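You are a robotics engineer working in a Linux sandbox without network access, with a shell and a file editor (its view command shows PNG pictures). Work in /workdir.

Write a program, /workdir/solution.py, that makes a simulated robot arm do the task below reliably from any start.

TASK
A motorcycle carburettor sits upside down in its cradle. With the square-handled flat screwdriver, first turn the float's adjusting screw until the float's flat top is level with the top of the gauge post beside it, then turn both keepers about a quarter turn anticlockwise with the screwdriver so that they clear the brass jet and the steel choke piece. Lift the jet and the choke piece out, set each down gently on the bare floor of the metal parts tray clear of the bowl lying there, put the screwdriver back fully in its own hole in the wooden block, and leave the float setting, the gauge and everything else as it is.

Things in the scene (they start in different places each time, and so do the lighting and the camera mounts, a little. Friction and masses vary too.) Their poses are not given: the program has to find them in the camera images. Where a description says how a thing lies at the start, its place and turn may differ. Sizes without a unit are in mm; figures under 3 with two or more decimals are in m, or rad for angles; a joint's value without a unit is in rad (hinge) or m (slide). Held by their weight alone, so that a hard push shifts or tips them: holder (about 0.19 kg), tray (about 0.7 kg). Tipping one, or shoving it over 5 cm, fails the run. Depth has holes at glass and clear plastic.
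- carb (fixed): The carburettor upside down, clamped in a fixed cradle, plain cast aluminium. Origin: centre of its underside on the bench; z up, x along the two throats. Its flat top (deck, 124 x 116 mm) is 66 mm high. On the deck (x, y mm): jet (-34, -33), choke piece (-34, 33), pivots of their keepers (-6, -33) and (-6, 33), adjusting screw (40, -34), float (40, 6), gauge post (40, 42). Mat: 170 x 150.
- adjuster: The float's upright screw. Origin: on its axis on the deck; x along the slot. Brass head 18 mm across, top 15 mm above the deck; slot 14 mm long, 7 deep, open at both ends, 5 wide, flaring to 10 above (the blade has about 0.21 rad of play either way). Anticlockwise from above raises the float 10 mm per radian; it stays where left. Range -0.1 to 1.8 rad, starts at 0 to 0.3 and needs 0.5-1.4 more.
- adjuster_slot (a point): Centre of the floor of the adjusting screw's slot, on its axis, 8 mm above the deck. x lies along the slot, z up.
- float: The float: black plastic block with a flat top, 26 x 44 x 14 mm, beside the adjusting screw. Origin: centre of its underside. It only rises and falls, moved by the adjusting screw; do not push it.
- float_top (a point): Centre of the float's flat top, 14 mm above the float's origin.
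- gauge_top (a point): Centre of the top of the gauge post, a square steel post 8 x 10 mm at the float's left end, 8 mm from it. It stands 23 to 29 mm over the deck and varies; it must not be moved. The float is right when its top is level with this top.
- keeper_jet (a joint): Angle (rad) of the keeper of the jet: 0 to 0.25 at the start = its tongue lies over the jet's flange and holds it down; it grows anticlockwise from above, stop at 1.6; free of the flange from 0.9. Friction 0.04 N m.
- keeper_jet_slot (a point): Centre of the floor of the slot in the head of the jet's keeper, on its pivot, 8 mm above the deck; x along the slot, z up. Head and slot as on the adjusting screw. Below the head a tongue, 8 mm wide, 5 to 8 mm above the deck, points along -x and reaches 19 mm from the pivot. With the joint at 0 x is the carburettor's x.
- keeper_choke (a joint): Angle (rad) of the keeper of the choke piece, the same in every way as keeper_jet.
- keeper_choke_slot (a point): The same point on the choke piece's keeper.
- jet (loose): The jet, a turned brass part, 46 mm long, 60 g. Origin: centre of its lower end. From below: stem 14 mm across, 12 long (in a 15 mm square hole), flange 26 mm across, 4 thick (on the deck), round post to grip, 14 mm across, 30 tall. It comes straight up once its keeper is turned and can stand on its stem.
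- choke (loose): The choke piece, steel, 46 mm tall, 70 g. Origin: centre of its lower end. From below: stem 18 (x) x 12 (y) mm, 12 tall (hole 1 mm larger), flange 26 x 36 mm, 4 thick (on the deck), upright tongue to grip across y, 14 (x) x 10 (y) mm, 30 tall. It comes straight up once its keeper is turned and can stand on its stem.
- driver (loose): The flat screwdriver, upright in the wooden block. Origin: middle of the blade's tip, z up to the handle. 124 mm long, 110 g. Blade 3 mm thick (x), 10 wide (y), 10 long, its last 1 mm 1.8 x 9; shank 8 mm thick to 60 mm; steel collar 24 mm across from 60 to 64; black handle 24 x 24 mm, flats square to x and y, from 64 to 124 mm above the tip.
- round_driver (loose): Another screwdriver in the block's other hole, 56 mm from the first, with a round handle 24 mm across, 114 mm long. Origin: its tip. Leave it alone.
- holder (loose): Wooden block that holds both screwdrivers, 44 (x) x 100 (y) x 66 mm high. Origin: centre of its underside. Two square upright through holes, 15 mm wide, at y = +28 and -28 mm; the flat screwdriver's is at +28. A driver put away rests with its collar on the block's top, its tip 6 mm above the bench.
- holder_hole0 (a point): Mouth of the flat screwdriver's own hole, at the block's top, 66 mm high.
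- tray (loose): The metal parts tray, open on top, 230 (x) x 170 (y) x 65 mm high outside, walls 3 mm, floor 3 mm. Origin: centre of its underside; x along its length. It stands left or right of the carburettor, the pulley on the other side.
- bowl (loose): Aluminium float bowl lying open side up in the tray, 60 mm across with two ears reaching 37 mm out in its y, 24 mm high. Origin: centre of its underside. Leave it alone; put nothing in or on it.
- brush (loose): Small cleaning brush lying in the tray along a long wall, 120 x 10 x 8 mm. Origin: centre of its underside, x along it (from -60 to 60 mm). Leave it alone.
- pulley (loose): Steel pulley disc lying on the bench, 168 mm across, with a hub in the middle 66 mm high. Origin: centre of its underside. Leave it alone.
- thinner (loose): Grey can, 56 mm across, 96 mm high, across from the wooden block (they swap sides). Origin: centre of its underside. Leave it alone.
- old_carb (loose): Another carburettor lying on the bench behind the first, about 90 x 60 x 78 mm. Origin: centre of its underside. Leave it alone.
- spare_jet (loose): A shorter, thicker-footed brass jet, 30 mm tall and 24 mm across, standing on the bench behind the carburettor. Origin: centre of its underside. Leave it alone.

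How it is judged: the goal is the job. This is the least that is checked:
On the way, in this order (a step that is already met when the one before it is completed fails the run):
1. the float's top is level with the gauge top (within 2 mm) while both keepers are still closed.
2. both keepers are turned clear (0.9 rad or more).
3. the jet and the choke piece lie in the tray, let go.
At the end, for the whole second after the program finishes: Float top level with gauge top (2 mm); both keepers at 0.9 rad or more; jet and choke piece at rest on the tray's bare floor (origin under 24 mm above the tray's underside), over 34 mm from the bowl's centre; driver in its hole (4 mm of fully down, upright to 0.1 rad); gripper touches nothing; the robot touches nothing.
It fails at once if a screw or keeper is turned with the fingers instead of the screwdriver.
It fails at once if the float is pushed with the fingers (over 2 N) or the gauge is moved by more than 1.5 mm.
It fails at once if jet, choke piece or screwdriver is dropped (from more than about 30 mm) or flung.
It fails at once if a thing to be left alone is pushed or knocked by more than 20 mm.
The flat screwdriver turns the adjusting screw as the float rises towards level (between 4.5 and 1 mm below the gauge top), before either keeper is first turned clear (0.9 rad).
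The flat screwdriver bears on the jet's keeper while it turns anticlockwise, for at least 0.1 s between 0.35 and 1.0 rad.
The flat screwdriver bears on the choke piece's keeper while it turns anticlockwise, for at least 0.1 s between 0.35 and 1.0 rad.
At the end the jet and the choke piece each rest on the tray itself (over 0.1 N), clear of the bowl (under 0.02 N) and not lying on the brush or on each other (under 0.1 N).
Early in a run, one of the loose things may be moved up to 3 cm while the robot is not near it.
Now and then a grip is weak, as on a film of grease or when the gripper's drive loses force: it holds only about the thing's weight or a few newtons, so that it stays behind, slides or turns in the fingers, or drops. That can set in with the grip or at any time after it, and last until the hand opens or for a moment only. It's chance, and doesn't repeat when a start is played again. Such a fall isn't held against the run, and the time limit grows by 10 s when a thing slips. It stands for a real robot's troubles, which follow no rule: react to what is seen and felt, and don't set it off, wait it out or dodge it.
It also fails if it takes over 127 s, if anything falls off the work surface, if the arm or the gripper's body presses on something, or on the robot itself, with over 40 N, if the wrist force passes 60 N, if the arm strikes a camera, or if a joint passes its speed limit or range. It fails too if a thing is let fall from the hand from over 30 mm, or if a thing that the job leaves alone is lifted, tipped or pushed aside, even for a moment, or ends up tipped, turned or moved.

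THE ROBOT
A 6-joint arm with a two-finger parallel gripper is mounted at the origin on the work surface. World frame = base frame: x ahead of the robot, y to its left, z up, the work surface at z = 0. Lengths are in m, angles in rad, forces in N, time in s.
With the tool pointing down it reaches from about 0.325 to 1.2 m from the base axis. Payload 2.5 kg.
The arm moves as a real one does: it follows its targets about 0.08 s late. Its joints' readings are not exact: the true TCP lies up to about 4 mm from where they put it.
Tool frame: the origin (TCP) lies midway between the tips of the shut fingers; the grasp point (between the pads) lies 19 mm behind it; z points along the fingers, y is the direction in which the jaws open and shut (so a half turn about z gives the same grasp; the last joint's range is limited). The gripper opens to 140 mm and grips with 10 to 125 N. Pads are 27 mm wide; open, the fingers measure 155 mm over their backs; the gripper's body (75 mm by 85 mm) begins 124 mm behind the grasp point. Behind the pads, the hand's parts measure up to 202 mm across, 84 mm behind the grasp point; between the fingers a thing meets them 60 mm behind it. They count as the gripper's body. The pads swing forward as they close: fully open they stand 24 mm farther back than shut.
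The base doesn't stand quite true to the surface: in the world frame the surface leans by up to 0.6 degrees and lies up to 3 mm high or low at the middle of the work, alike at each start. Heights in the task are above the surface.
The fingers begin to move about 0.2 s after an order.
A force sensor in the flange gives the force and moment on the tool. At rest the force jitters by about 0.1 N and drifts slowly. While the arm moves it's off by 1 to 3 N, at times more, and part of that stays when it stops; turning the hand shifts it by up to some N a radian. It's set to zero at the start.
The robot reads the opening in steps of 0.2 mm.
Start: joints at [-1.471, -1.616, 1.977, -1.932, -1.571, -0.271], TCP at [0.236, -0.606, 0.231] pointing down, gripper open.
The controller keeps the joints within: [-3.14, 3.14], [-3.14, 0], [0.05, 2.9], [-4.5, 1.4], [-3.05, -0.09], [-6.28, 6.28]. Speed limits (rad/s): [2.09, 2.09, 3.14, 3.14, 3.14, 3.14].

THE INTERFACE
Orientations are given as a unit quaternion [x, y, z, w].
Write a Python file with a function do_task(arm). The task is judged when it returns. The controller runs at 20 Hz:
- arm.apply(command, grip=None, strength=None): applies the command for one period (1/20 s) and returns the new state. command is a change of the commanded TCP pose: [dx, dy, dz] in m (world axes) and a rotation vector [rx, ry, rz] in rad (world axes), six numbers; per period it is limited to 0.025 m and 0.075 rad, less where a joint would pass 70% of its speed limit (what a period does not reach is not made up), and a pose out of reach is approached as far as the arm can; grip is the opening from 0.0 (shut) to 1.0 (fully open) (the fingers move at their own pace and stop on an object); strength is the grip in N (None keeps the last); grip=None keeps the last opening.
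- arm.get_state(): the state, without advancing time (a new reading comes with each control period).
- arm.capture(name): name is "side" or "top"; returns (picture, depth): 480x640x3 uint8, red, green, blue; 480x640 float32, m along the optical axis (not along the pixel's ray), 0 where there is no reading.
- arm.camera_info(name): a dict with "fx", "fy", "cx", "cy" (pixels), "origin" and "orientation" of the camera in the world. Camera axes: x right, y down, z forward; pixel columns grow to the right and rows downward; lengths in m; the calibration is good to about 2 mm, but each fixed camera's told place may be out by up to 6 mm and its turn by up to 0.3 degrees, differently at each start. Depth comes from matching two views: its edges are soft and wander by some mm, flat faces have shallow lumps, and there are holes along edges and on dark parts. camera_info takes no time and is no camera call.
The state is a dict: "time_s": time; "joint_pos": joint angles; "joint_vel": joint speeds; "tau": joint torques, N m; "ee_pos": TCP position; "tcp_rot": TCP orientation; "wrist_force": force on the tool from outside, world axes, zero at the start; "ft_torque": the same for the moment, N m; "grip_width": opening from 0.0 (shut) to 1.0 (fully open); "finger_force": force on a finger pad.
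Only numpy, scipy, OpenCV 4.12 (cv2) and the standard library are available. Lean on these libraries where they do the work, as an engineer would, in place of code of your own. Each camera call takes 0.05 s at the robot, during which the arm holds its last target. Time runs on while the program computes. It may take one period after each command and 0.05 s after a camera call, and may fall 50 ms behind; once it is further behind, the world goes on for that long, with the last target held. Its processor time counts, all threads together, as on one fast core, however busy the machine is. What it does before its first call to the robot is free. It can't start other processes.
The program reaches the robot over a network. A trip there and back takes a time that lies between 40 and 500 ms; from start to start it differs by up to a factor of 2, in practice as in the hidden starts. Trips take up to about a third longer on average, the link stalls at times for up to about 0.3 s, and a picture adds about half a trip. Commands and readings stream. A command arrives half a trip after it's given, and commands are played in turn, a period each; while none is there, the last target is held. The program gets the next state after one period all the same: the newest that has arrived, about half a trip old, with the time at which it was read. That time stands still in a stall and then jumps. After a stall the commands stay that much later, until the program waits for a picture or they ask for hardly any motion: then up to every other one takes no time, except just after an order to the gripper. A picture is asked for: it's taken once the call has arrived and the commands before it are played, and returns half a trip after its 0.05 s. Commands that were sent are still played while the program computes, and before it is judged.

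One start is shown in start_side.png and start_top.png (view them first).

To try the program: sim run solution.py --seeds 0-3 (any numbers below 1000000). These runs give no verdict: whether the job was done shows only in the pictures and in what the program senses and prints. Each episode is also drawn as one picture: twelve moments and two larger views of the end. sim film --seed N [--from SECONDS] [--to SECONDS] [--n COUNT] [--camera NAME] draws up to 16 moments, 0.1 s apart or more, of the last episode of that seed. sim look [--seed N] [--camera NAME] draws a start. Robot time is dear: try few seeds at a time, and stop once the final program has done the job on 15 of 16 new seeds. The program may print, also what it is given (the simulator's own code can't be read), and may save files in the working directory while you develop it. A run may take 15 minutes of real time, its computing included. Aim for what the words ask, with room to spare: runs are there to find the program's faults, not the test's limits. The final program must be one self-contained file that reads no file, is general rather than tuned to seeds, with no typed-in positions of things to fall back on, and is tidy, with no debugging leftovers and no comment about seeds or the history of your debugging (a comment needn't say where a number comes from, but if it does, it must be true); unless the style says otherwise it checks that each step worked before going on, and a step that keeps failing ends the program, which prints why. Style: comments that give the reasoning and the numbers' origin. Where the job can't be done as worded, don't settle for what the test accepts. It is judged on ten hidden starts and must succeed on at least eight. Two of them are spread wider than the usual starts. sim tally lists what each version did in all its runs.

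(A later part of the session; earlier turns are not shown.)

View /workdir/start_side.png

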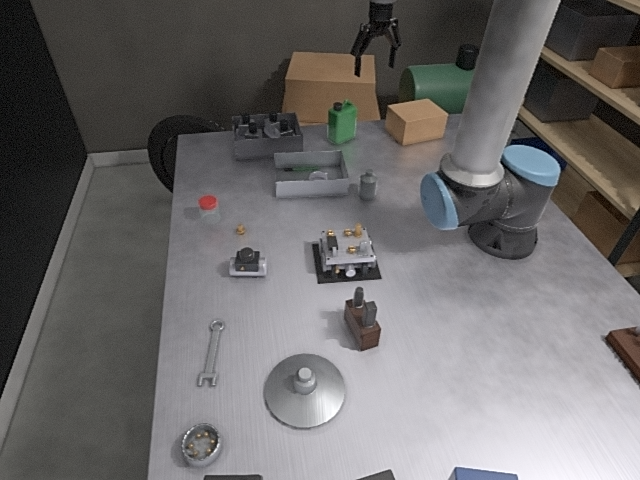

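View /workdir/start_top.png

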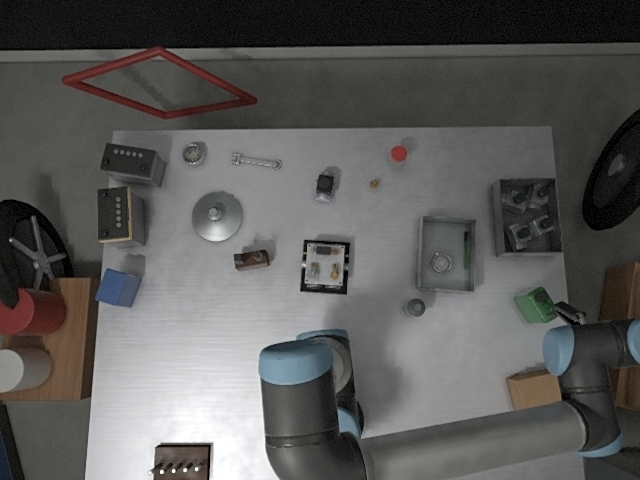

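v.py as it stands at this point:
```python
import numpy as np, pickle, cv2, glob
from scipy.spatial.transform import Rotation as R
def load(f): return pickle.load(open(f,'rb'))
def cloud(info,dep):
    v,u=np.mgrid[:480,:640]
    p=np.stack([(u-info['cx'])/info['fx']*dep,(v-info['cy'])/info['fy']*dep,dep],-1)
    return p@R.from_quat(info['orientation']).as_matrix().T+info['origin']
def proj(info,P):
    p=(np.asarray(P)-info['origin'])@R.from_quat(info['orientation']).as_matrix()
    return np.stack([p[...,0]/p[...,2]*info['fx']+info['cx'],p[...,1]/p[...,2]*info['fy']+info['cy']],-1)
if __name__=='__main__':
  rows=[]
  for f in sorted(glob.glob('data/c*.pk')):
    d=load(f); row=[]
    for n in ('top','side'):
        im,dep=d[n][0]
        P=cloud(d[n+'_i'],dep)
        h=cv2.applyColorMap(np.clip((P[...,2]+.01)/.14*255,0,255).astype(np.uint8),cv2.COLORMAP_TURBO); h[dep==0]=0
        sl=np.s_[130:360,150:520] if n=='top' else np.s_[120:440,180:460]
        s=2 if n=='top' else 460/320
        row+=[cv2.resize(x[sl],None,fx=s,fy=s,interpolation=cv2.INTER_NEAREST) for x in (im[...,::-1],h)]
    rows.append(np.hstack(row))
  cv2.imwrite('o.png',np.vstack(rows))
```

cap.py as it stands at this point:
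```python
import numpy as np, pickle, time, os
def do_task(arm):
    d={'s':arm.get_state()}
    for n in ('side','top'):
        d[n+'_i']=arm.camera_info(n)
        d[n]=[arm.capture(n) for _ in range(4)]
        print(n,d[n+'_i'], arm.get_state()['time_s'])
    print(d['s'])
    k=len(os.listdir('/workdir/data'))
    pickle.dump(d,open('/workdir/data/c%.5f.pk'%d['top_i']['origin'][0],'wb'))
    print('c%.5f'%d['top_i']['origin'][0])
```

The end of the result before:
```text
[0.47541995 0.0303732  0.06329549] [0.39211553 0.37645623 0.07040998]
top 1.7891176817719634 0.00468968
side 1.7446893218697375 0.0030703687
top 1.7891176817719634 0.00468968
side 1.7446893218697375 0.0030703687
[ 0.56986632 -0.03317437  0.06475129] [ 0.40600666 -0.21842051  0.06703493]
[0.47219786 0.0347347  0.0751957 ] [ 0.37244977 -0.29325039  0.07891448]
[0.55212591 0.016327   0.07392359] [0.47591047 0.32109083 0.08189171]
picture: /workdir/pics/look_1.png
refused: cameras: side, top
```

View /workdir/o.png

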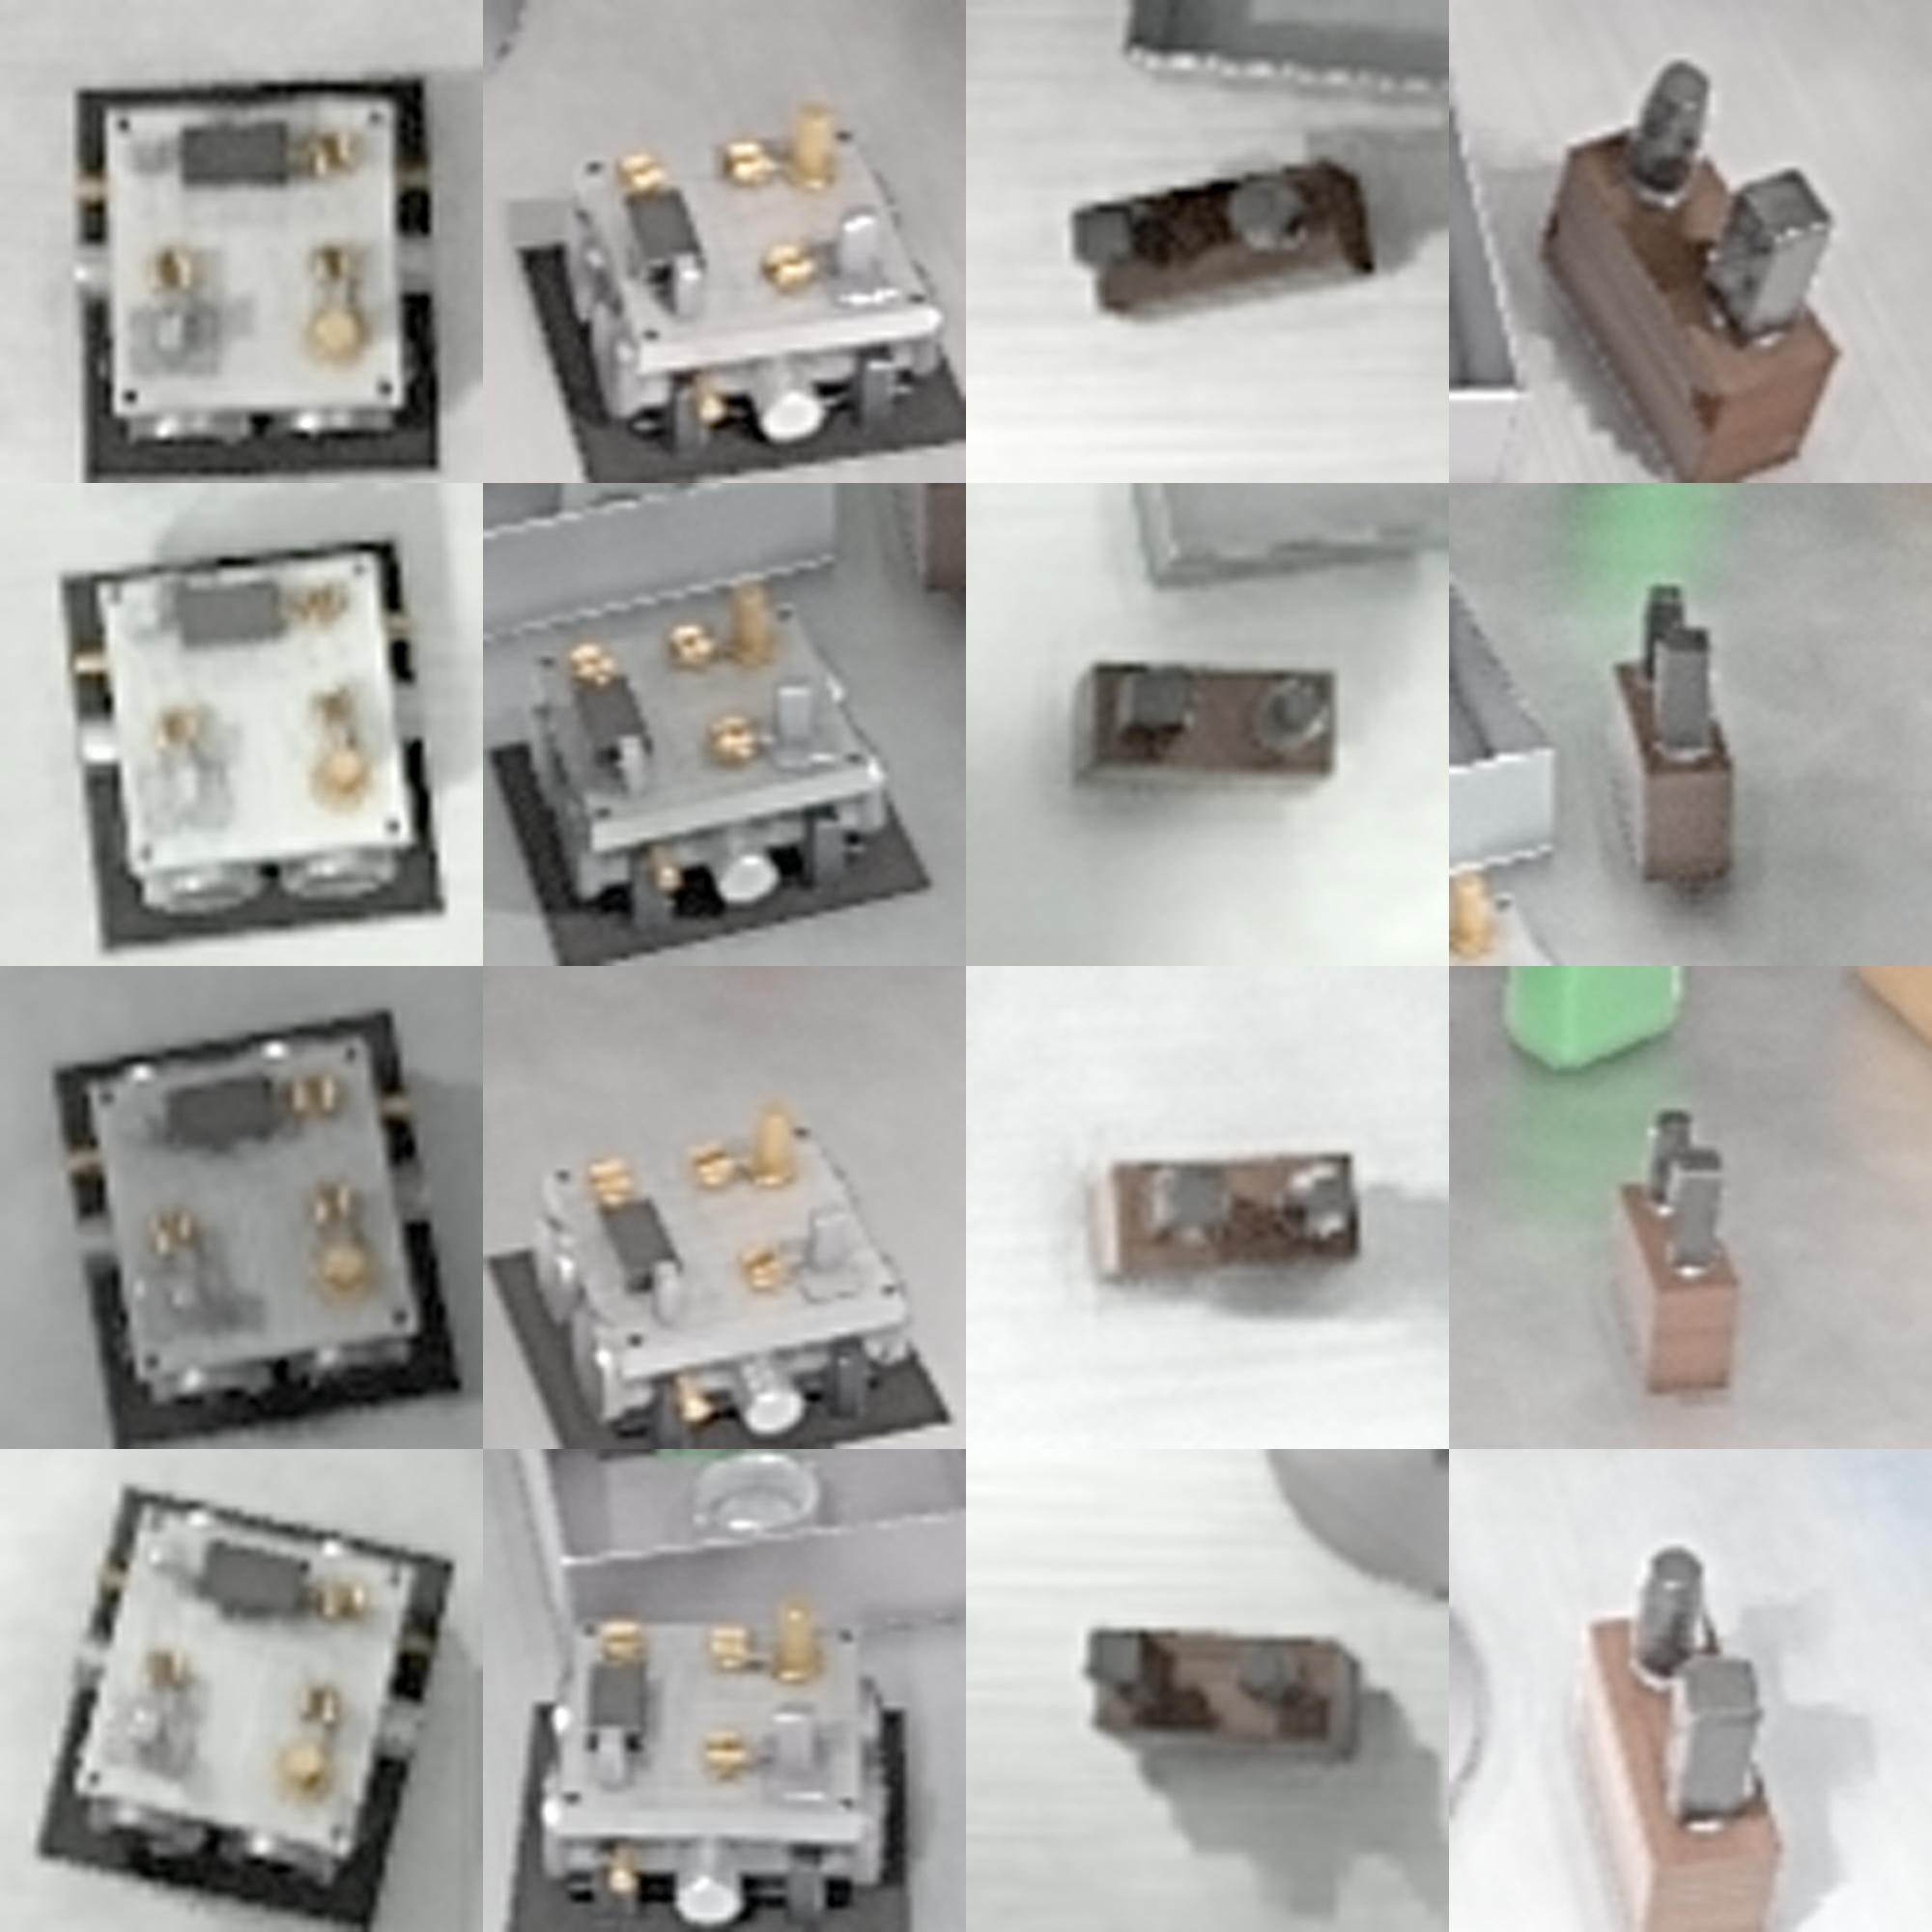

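```bash
cd /workdir; cat > cap.py <<'E'
import numpy as np, pickle
def do_task(arm):
    d={'s':arm.get_state()}
    for n in ('side','top'):
        d[n+'_i']=arm.camera_info(n)
        d[n]=[arm.capture(n)]
    pickle.dump(d,open('/workdir/data/c%.5f.pk'%d['top_i']['origin'][0],'wb'))
    print('c%.5f'%d['top_i']['origin'][0], d and arm.get_state()['time_s'])
E
sim run cap.py --seeds 4-19 > cap.log; python3 - <<'E'
import re,os
t=open('/workdir/cap.log').read()
m=dict(re.findall(r'seed (\d+):.*?(c0\.\d+)',t,re.S)); m.update({'0':'c0.24578','1':'c0.22832','2':'c0.23977','3':'c0.25280'})
for k,v in m.items(): os.rename(f'/workdir/data/{v}.pk',f'/workdir/data/s{int(k):02d}.pk')
print(re.findall(r'ran \((.*?)\)',t))
E
python3 - <<'E'
from v import *
ims=[load(f)['top'][0][0][120:370,130:540,::-1] for f in sorted(glob.glob('data/s*.pk'))]
cv2.imwrite('o.png',np.vstack([np.hstack(ims[i:i+4]) for i in range(0,20,4)]))
E
```

View /workdir/o.png

```text
['2.41 s', '1.98 s', '2.09 s', '2.08 s', '2.36 s', '2.41 s', '2.07 s', '1.98 s', '2.2 s', '2.11 s', '2.18 s', '2.46 s', '1.99 s', '2.1 s', '2.12 s', '2.5 s']
```

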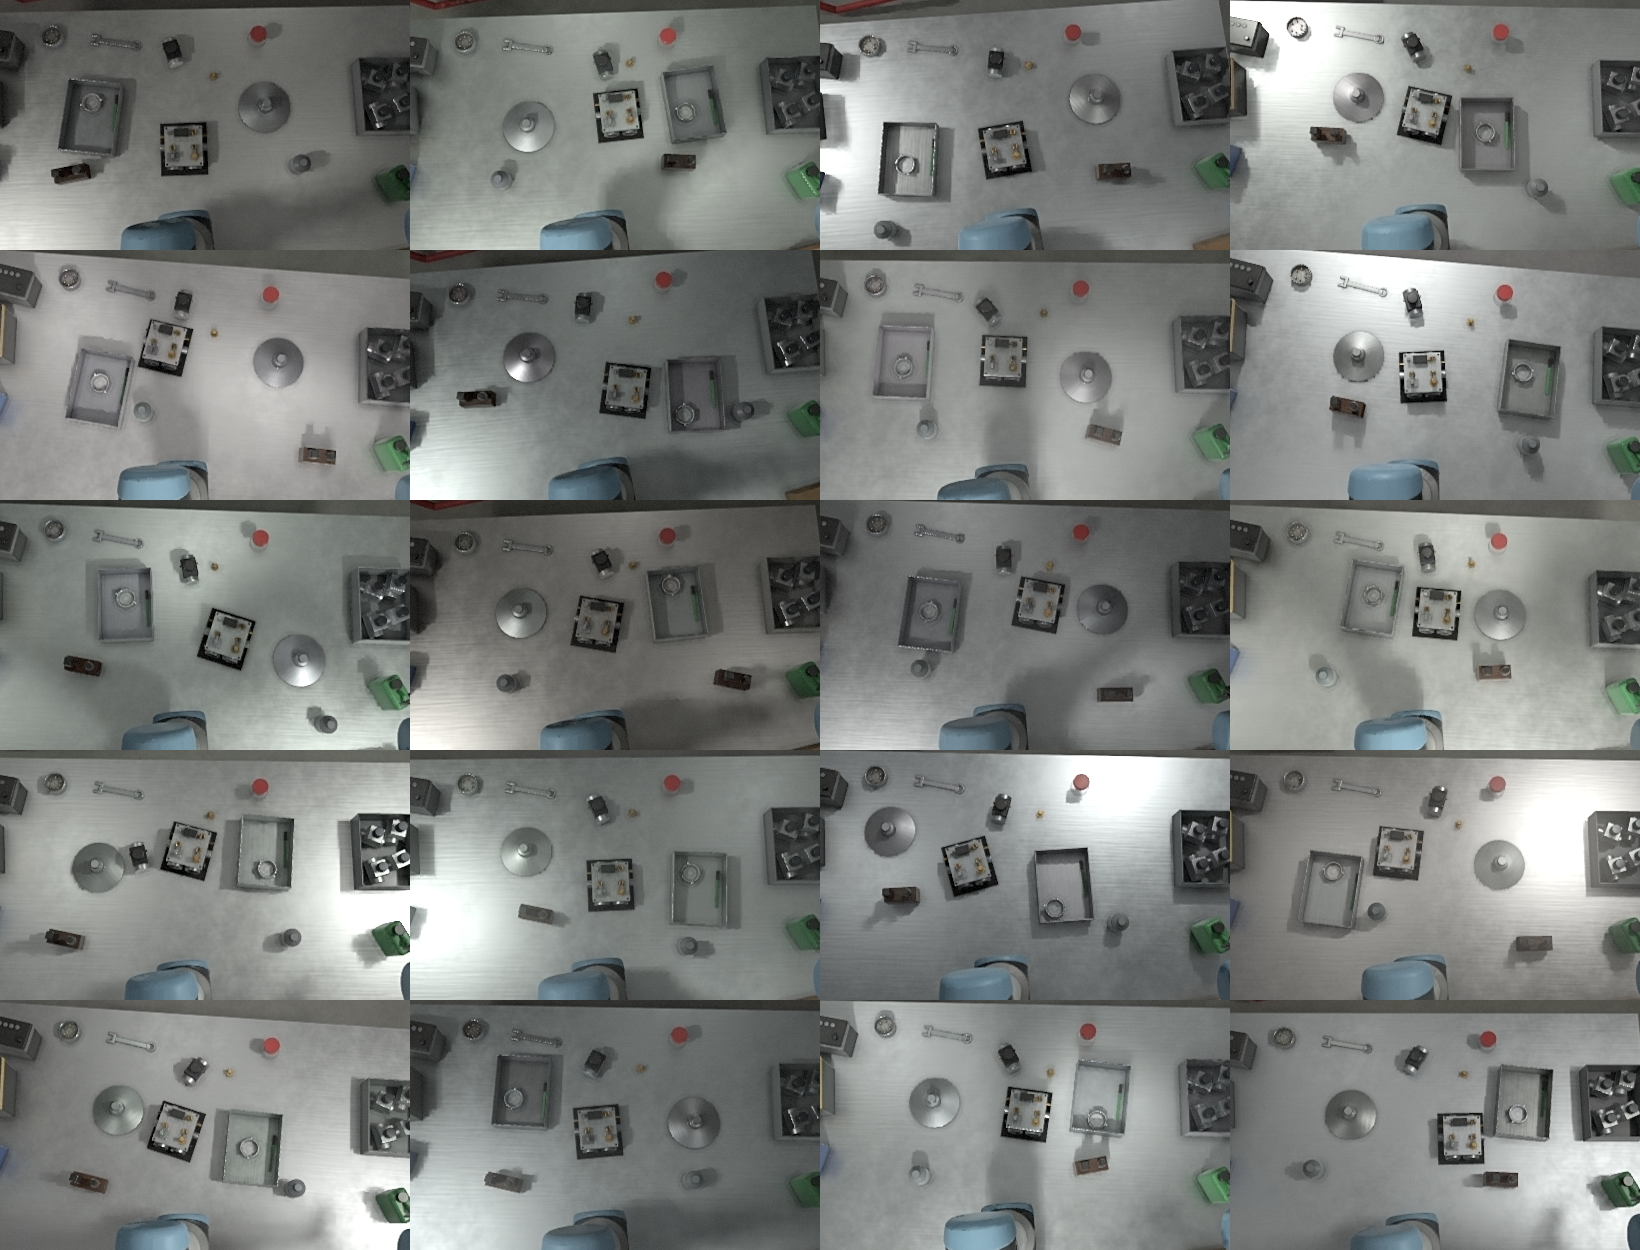

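```bash
cd /workdir; cat > per.py <<'E'
import cv2
import numpy as np
from scipy.optimize import least_squares
from scipy.spatial.transform import Rotation

MM = 1e-3
cv2.setNumThreads(1)


def rot2(a):
    return np.array([[np.cos(a), -np.sin(a)], [np.sin(a), np.cos(a)]])


def place(pose, xy_mm):
    """World xy (m) of a point given in mm in the frame pose = (x, y, yaw)."""
    return np.asarray(xy_mm, float) * MM @ rot2(pose[2]).T + pose[:2]


def rect(x, y, lx, ly):
    return np.array([x, y]) + np.array([[-1, -1], [1, -1], [1, 1], [-1, 1]]) * [lx / 2, ly / 2]


def disc(x, y, d):
    a = np.arange(12) * np.pi / 6
    return np.array([x, y]) + d / 2 * np.c_[np.cos(a), np.sin(a)]


class View:
    CELL = 2.5 * MM
    LOW, HIGH = np.array([0.15, -0.65]), np.array([0.95, 0.65])

    def __init__(self, info, picture, depth, bench=None):
        self.picture = picture.astype(np.float32)
        self.origin = np.array(info["origin"], float)
        self.R = Rotation.from_quat(info["orientation"]).as_matrix()
        self.f = np.array([info["fx"], info["fy"]])
        self.c = np.array([info["cx"], info["cy"]])
        v, u = np.nonzero(depth > 0)
        rays = np.c_[(np.c_[u, v] - self.c) / self.f, np.ones(len(u))]
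        p = rays * depth[v, u, None] @ self.R.T + self.origin
        keep = np.all((p[:, :2] > self.LOW) & (p[:, :2] < self.HIGH), axis=1)
        self.points = p[keep]
        self.bench = self.fit_bench() if bench is None else bench

    def fit_bench(self):
        p = self.points[::7]
        a = np.c_[p[:, :2], np.ones(len(p))]
        plane = np.zeros(3)
        for band in (0.025, 0.012, 0.007, 0.007):
            near = abs(p[:, 2] - a @ plane) < band
            plane = np.linalg.lstsq(a[near], p[near, 2], rcond=None)[0]
        return plane

    def lift(self, xy, height):
        xy = np.atleast_2d(xy)
        return np.c_[xy, xy @ self.bench[:2] + self.bench[2] + height]

    def project(self, p):
        q = (p - self.origin) @ self.R
        return q[:, :2] / q[:, 2:] * self.f + self.c

    def height_map(self):
        shape = np.ceil((self.HIGH - self.LOW) / self.CELL).astype(int) + 1
        p = self.points
        h = p[:, 2] - p[:, :2] @ self.bench[:2] - self.bench[2]
        p, h = p[h < 0.16], h[h < 0.16]
        cell = np.ravel_multi_index(np.round((p[:, :2] - self.LOW) / self.CELL).astype(int).T, shape)
        total, count = (cv2.GaussianBlur(np.bincount(cell, w, shape.prod()).reshape(shape).astype(np.float32), (0, 0), 1.2)
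                        for w in (h, None))
        return total / (count + 1e-3) / MM


DECK=66
CARB_RELIEF = [(rect(0, 0, 128, 120), 66), (rect(40, 6, 26, 44), 80), (disc(-34, -33, 20), 85), (disc(-34, 33, 20), 85)]
HOLDER_RELIEF = [(rect(0, 0, 44, 100), 66), (rect(0, 28, 24, 24), 130), (disc(0, -28, 24), 112)]
TRAY_RELIEF = [(rect(0, 0, 236, 176), 40), (rect(0, 0, 216, 156), 3)]


def search(view, heights, relief, yaws, margin=15):
    """Best (x, y, yaw) of a relief in the height map, and its correlation."""
    small = cv2.pyrDown(heights)
    step = 2 * View.CELL / MM
    half = np.ceil((abs(relief[0][0]).max(0) + margin) / step).astype(int)
    best = (-1, None)
    for yaw in yaws:
        r=(abs(rot2(yaw))@half).astype(int)
        t = np.zeros(4 * r + 1, np.float32)
        for outline, h in relief:
            ij = outline @ rot2(yaw).T / step * 2 + 2 * r
            cv2.fillConvexPoly(t, np.round(ij[:, ::-1] * 16).astype(np.int32), h, shift=4)
        score = cv2.matchTemplate(small, cv2.pyrDown(t), cv2.TM_CCOEFF_NORMED)
        _, top, _, (j, i) = cv2.minMaxLoc(score)
        if top > best[0]:
            best = (top, np.r_[View.LOW + (np.array([i, j]) + r) * step * MM, yaw])
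    return best[1], best[0]


class ModelFit:
    SUB = 4

    def __init__(self, view, model, start, ring=3):
        self.view, self.model = view, model
        pose, prisms = model(start)
        uv = np.vstack([view.project(view.lift(place(pose, o), z * MM)) for o, z0, z1, _ in prisms for z in (z0, z1)])
        self.low = np.clip(np.floor(uv.min(0)).astype(int) - ring - 2, 0, [630, 470])
        high = np.clip(np.ceil(uv.max(0)).astype(int) + ring + 3, self.low+10, [640, 480])
        self.crop = view.picture[self.low[1]:high[1], self.low[0]:high[0]]
        h, w = self.crop.shape[:2]
        self.pixel = np.kron(np.arange(h * w).reshape(h, w), np.ones((self.SUB, self.SUB), int)).ravel()
        self.ring = ring
        self.set_mask(start)

    def set_mask(self, params):
        faces = self.draw(params)[self.SUB // 2::self.SUB, self.SUB // 2::self.SUB]
        grow = lambda m, r: cv2.dilate(m.astype(np.uint8), np.ones((2 * r + 1,) * 2, np.uint8)) > 0
        self.mask = (grow(faces > 1, self.ring) & (faces != 1)).ravel()

    def draw(self, params):
        pose, prisms = self.model(params)
        view = self.view
        faces = np.zeros(np.array(self.crop.shape[:2]) * self.SUB, np.uint8)
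        label = 2
        for outline, z0, z1, kind in prisms:
            xy = place(pose, outline)
            foot, top = (np.round(((view.project(view.lift(xy, z * MM)) - self.low + 0.5) * self.SUB - 0.5) * 16).astype(np.int32) for z in (z0, z1))
            if kind == "box":
                for i in range(4):
                    j = (i + 1) % 4
                    e, s = xy[j] - xy[i], view.origin[:2] - xy[i]
                    if e[1] * s[0] - e[0] * s[1] > 0:
                        cv2.fillConvexPoly(faces, np.array([foot[i], foot[j], top[j], top[i]]), label, shift=4)
                    label += 1
            else:
                cv2.fillConvexPoly(faces, cv2.convexHull(np.vstack([foot, top])), 1 if kind == "skip" else label, shift=4)
                label += 1
            if kind != "skip":
                cv2.fillConvexPoly(faces, top, label, shift=4)
                label += 1
        self.labels = label
        return faces

    def residual(self, params):
        faces = self.draw(params)
        h, w = self.crop.shape[:2]
        cover = np.bincount(self.pixel * self.labels + faces.ravel(), minlength=h * w * self.labels)
        cover = cv2.GaussianBlur(cover.reshape(h, w, -1).astype(np.float32) / self.SUB ** 2, (3, 3), 0.5)
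        a = cover.reshape(h * w, -1)[self.mask]
        seen = self.crop.reshape(-1, 3)[self.mask]
        colours = np.linalg.solve(a.T @ a + 1e-2 * np.eye(self.labels), a.T @ seen)
        self.synth = cover @ colours
        return (a @ colours - seen).ravel()

    def solve(self, start, steps, rounds=6):
        x = np.array(start, float)
        for k in range(rounds):
            self.set_mask(x)
            r = self.residual(x)
            J = np.array([(self.residual(x + d) - self.residual(x - d)) / 2 for d in np.diag(steps)]).T
            w = 1 / (1 + (r / (4 * r.std())) ** 2)
            dx = -np.linalg.solve(J.T * w @ J + 1e-3*np.eye(len(x)), J.T * w @ r)
            x += np.clip(dx*1.3, -3, 3) * steps
            if abs(dx).max() < 0.1:
                break
        self.k=k
        return x, 1 - r.var() / self.crop.reshape(-1, 3)[self.mask].var()


def carb_model(p, float_top=16.5, gauge_top=26):
    return p, [
        (rect(0, 0, 170, 150), 0, 1, "flat"),
        (rect(0, 0, 146, 132), 0, 45, "skip"),
        (rect(0, 0, 124, 116), 54, DECK, "box"),
        *[(disc(sx * 55, sy * 51, 6), DECK, DECK, "flat") for sx in (-1, 1) for sy in (-1, 1)],
        (disc(40, -34, 17), DECK, DECK + 15, "round"),
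        (disc(-6, -33, 17), DECK + 5, DECK + 15, "round"),
        (disc(-34, -33, 26), DECK, DECK + 4, "round"),
        (disc(-34, -33, 14), DECK + 4, DECK + 34, "round"),
        (rect(40, 6, 26, 44), DECK + float_top - 14, DECK + float_top, "box"),
        (rect(40, 42, 8, 10), DECK, DECK + gauge_top, "box"),
        (disc(-6, 33, 17), DECK + 5, DECK + 15, "round"),
        (rect(-34, 33, 26, 36), DECK, DECK + 4, "round"),
        (rect(-34, 33, 14, 10), DECK + 4, DECK + 34, "round"),
    ]


def holder_model(p):
    return p, [(rect(0, 0, 44, 100), 0, 66, "box"), (disc(0, -28, 24), 66, 120, "round"), (rect(0, 28, 24, 24), 66, 130, "box")]
E
cat > t1.py <<'E'
from per import *
from v import load,glob
import time
np.set_printoptions(precision=3,suppress=True,linewidth=200)
rows=[]
for f in sorted(glob.glob('data/s*.pk')):
    d=load(f); t0=time.time()
    V={n:View(d[n+'_i'],*d[n][0]) for n in ('top','side')}
    H=V['top'].height_map(); t1=time.time()
    yaws=np.arange(-.7,.71,.1)
    c,sc=search(V['top'],H,CARB_RELIEF,yaws); h,sh=search(V['top'],H,HOLDER_RELIEF,yaws); t,st=search(V['top'],H,TRAY_RELIEF,yaws); t2=time.time()
    out=[];row=[]
    for m,p in ((carb_model,c),(holder_model,h)):
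        p0=p
        for n in ('top','side'):
            F=ModelFit(V[n],m,p); p,q=F.solve(p,[1e-3,1e-3,.02],12); out+=[(p-p0)*[1e3,1e3,1],round(float(q),2),F.k]; p0=p
            F.residual(p); s=F.synth*F.mask.reshape(F.crop.shape[:2])[...,None]
            row+=[cv2.resize(x[...,::-1],(240,240),interpolation=cv2.INTER_NEAREST) for x in (F.crop,s)]
    rows.append(np.hstack(row))
    print(f[5:8],'%.2f %.2f %.2f'%(sc,sh,st),*out,'%.2f %.2f %.2f'%(t1-t0,t2-t1,time.time()-t2), V['top'].lift(c[:2],0)[0,2].round(4),V['side'].lift(c[:2],0)[0,2].round(4),h[:2])
cv2.imwrite('o.png',np.clip(np.vstack(rows[:8])*1.3,0,255).astype(np.uint8))
E
OMP_NUM_THREADS=1 python3 t1.py
```

View /workdir/o.png

```text
s00 0.93 0.94 0.71 [-0.607 -2.052  0.115] 0.79 5 [-6.592  3.898  0.002] 0.8 7 [ 2.982 -4.523  0.089] 0.81 6 [-1.81   4.507  0.03 ] 0.68 4 0.12 0.06 0.51 -0.0049 0.0047 [0.395 0.38 ]
s01 0.94 0.94 0.72 [-2.005 -1.5   -0.022] 0.78 4 [ 2.896 -1.826 -0.014] 0.4 6 [0.278 1.34  0.139] 0.82 4 [ 5.684 -1.737 -0.052] 0.57 11 0.12 0.05 0.46 -0.0009 -0.0024 [ 0.41 -0.22]
s02 0.94 0.95 0.71 [-0.861 -2.585  0.1  ] 0.77 4 [3.198 5.735 0.005] 0.87 8 [-1.669 -3.101 -0.044] 0.75 3 [ 5.639  5.604 -0.008] 0.69 4 0.11 0.05 0.45 0.0086 -0.0005 [ 0.375 -0.3  ]
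s03 0.95 0.94 0.69 [-0.426  1.486 -0.005] 0.75 2 [ 0.56   7.864 -0.009] 0.77 10 [-7.418 -8.68   0.03 ] 0.65 9 [ 4.294 13.23   0.022] 0.75 5 0.07 0.04 0.34 0.0099 0.006 [0.485 0.325]
s04 0.94 0.96 0.75 [-1.015 -2.307  0.034] 0.84 3 [ 5.825 -3.462  0.007] 0.72 6 [ 1.889  1.682 -0.041] 0.84 3 [  5.998 -10.708  -0.034] 0.54 11 0.07 0.03 0.30 0.0059 -0.0072 [ 0.31 -0.39]
s05 0.95 0.90 0.68 [ 0.446 -2.187  0.087] 0.78 3 [3.017 0.975 0.006] 0.79 5 [ 0.244 -2.356 -0.027] 0.79 2 [ 1.859  2.204 -0.009] 0.66 1 0.07 0.03 0.22 0.0006 0.0008 [0.49  0.405]
s06 0.91 0.97 0.73 [ 3.661 -0.338 -0.033] 0.72 4 [ 2.665  5.693 -0.003] 0.85 8 [1.546 0.458 0.054] 0.82 3 [-1.001  9.436 -0.038] 0.63 7 0.07 0.03 0.32 0.011 0.0026 [ 0.36 -0.29]
s07 0.93 0.95 0.68 [-2.047 -4.049 -0.063] 0.73 5 [0.716 5.071 0.001] 0.84 5 [-4.372 -3.623 -0.024] 0.79 3 [3.562 3.853 0.004] 0.81 2 0.08 0.04 0.30 -0.0054 0.0048 [0.42 0.25]
s08 0.95 0.96 0.73 [-0.526 -0.867  0.016] 0.85 1 [-1.605 -3.192  0.013] 0.64 6 [-4.39  -6.869  0.031] 0.91 5 [-1.653  1.551 -0.009] 0.76 3 0.08 0.04 0.24 0.0058 0.0052 [0.405 0.335]
s09 0.95 0.95 0.74 [ 0.057 -2.379  0.084] 0.76 3 [-5.475  2.048  0.008] 0.84 4 [-0.858  4.101 -0.041] 0.9 4 [-2.62  -2.211 -0.023] 0.46 5 0.09 0.03 0.22 -0.0002 -0.0065 [ 0.36 -0.4 ]
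s10 0.94 0.96 0.74 [-4.33   1.272  0.027] 0.74 9 [0.118 1.956 0.009] 0.78 7 [-2.619  4.286 -0.062] 0.88 3 [ 0.104  2.882 -0.067] 0.57 6 0.08 0.03 0.36 0.0049 -0.0032 [ 0.31  -0.335]
s11 0.94 0.97 0.72 [-0.684 -0.085  0.052] 0.83 3 [13.312 -5.866 -0.022] 0.62 11 [ 2.223  3.728 -0.125] 0.78 4 [14.212 -0.447 -0.049] 0.63 11 0.08 0.03 0.39 0.0037 0.0029 [ 0.39  -0.215]
s12 0.94 0.94 0.68 [-0.068  0.871 -0.058] 0.8 7 [ 0.303  0.38  -0.001] 0.66 2 [-5.709 -9.471 -0.002] 0.85 5 [ 2.092  0.031 -0.016] 0.69 3 0.07 0.03 0.26 -0.003 0.0074 [0.34  0.405]
s13 0.92 0.96 0.67 [ 0.883 -3.093  0.034] 0.76 3 [-6.355 -3.57   0.008] 0.67 11 [-2.88  -6.349 -0.015] 0.83 5 [-6.539 -0.768  0.004] 0.85 5 0.08 0.03 0.37 0.0104 0.0022 [0.415 0.225]
s14 0.95 0.94 0.68 [-3.146 -0.892 -0.103] 0.76 4 [ 4.373  0.984 -0.007] 0.64 4 [-5.446 -5.721 -0.034] 0.75 5 [11.152  1.436 -0.022] 0.64 8 0.07 0.03 0.31 0.0046 0.0069 [0.45  0.355]
s15 0.92 0.96 0.71 [-0.728 -2.367  0.003] 0.8 2 [-1.647 -3.141 -0.014] 0.58 5 [-4.235  5.463  0.057] 0.62 5 [-1.34  -3.494 -0.069] 0.68 7 0.08 0.03 0.26 0.007 -0.0001 [ 0.315 -0.33 ]
s16 0.94 0.95 0.60 [-2.303 -3.591 -0.048] 0.77 5 [9.229 2.805 0.006] 0.74 9 [-2.108 -6.25   0.027] 0.89 7 [ 9.738  3.661 -0.035] 0.8 5 0.08 0.04 0.39 0.0051 0.0076 [0.345 0.33 ]
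s17 0.95 0.95 0.70 [-1.87  -1.106 -0.091] 0.74 4 [ 6.569 -4.951  0.009] 0.62 11 [  2.36  -16.246   0.025] 0.64 9 [ 7.875 -3.796 -0.046] 0.63 6 0.07 0.03 0.43 -0.004 0.0056 [0.34  0.345]
s18 0.92 0.97 0.71 [-0.882 -1.396 -0.017] 0.66 2 [-2.232  2.333 -0.001] 0.75 3 [-0.608  2.87   0.003] 0.87 1 [ 0.37   7.606 -0.131] 0.29 11 0.07 0.03 0.19 -0.0079 -0.0005 [ 0.395 -0.23 ]
s19 0.94 0.94 0.70 [ 1.266  2.971 -0.085] 0.78 3 [ 2.188 -7.662  0.002] 0.66 8 [-6.811  7.548  0.059] 0.86 7 [ 4.834 -4.74  -0.042] 0.84 7 0.07 0.03 0.30 -0.0036 0.0023 [ 0.385 -0.25 ]
```

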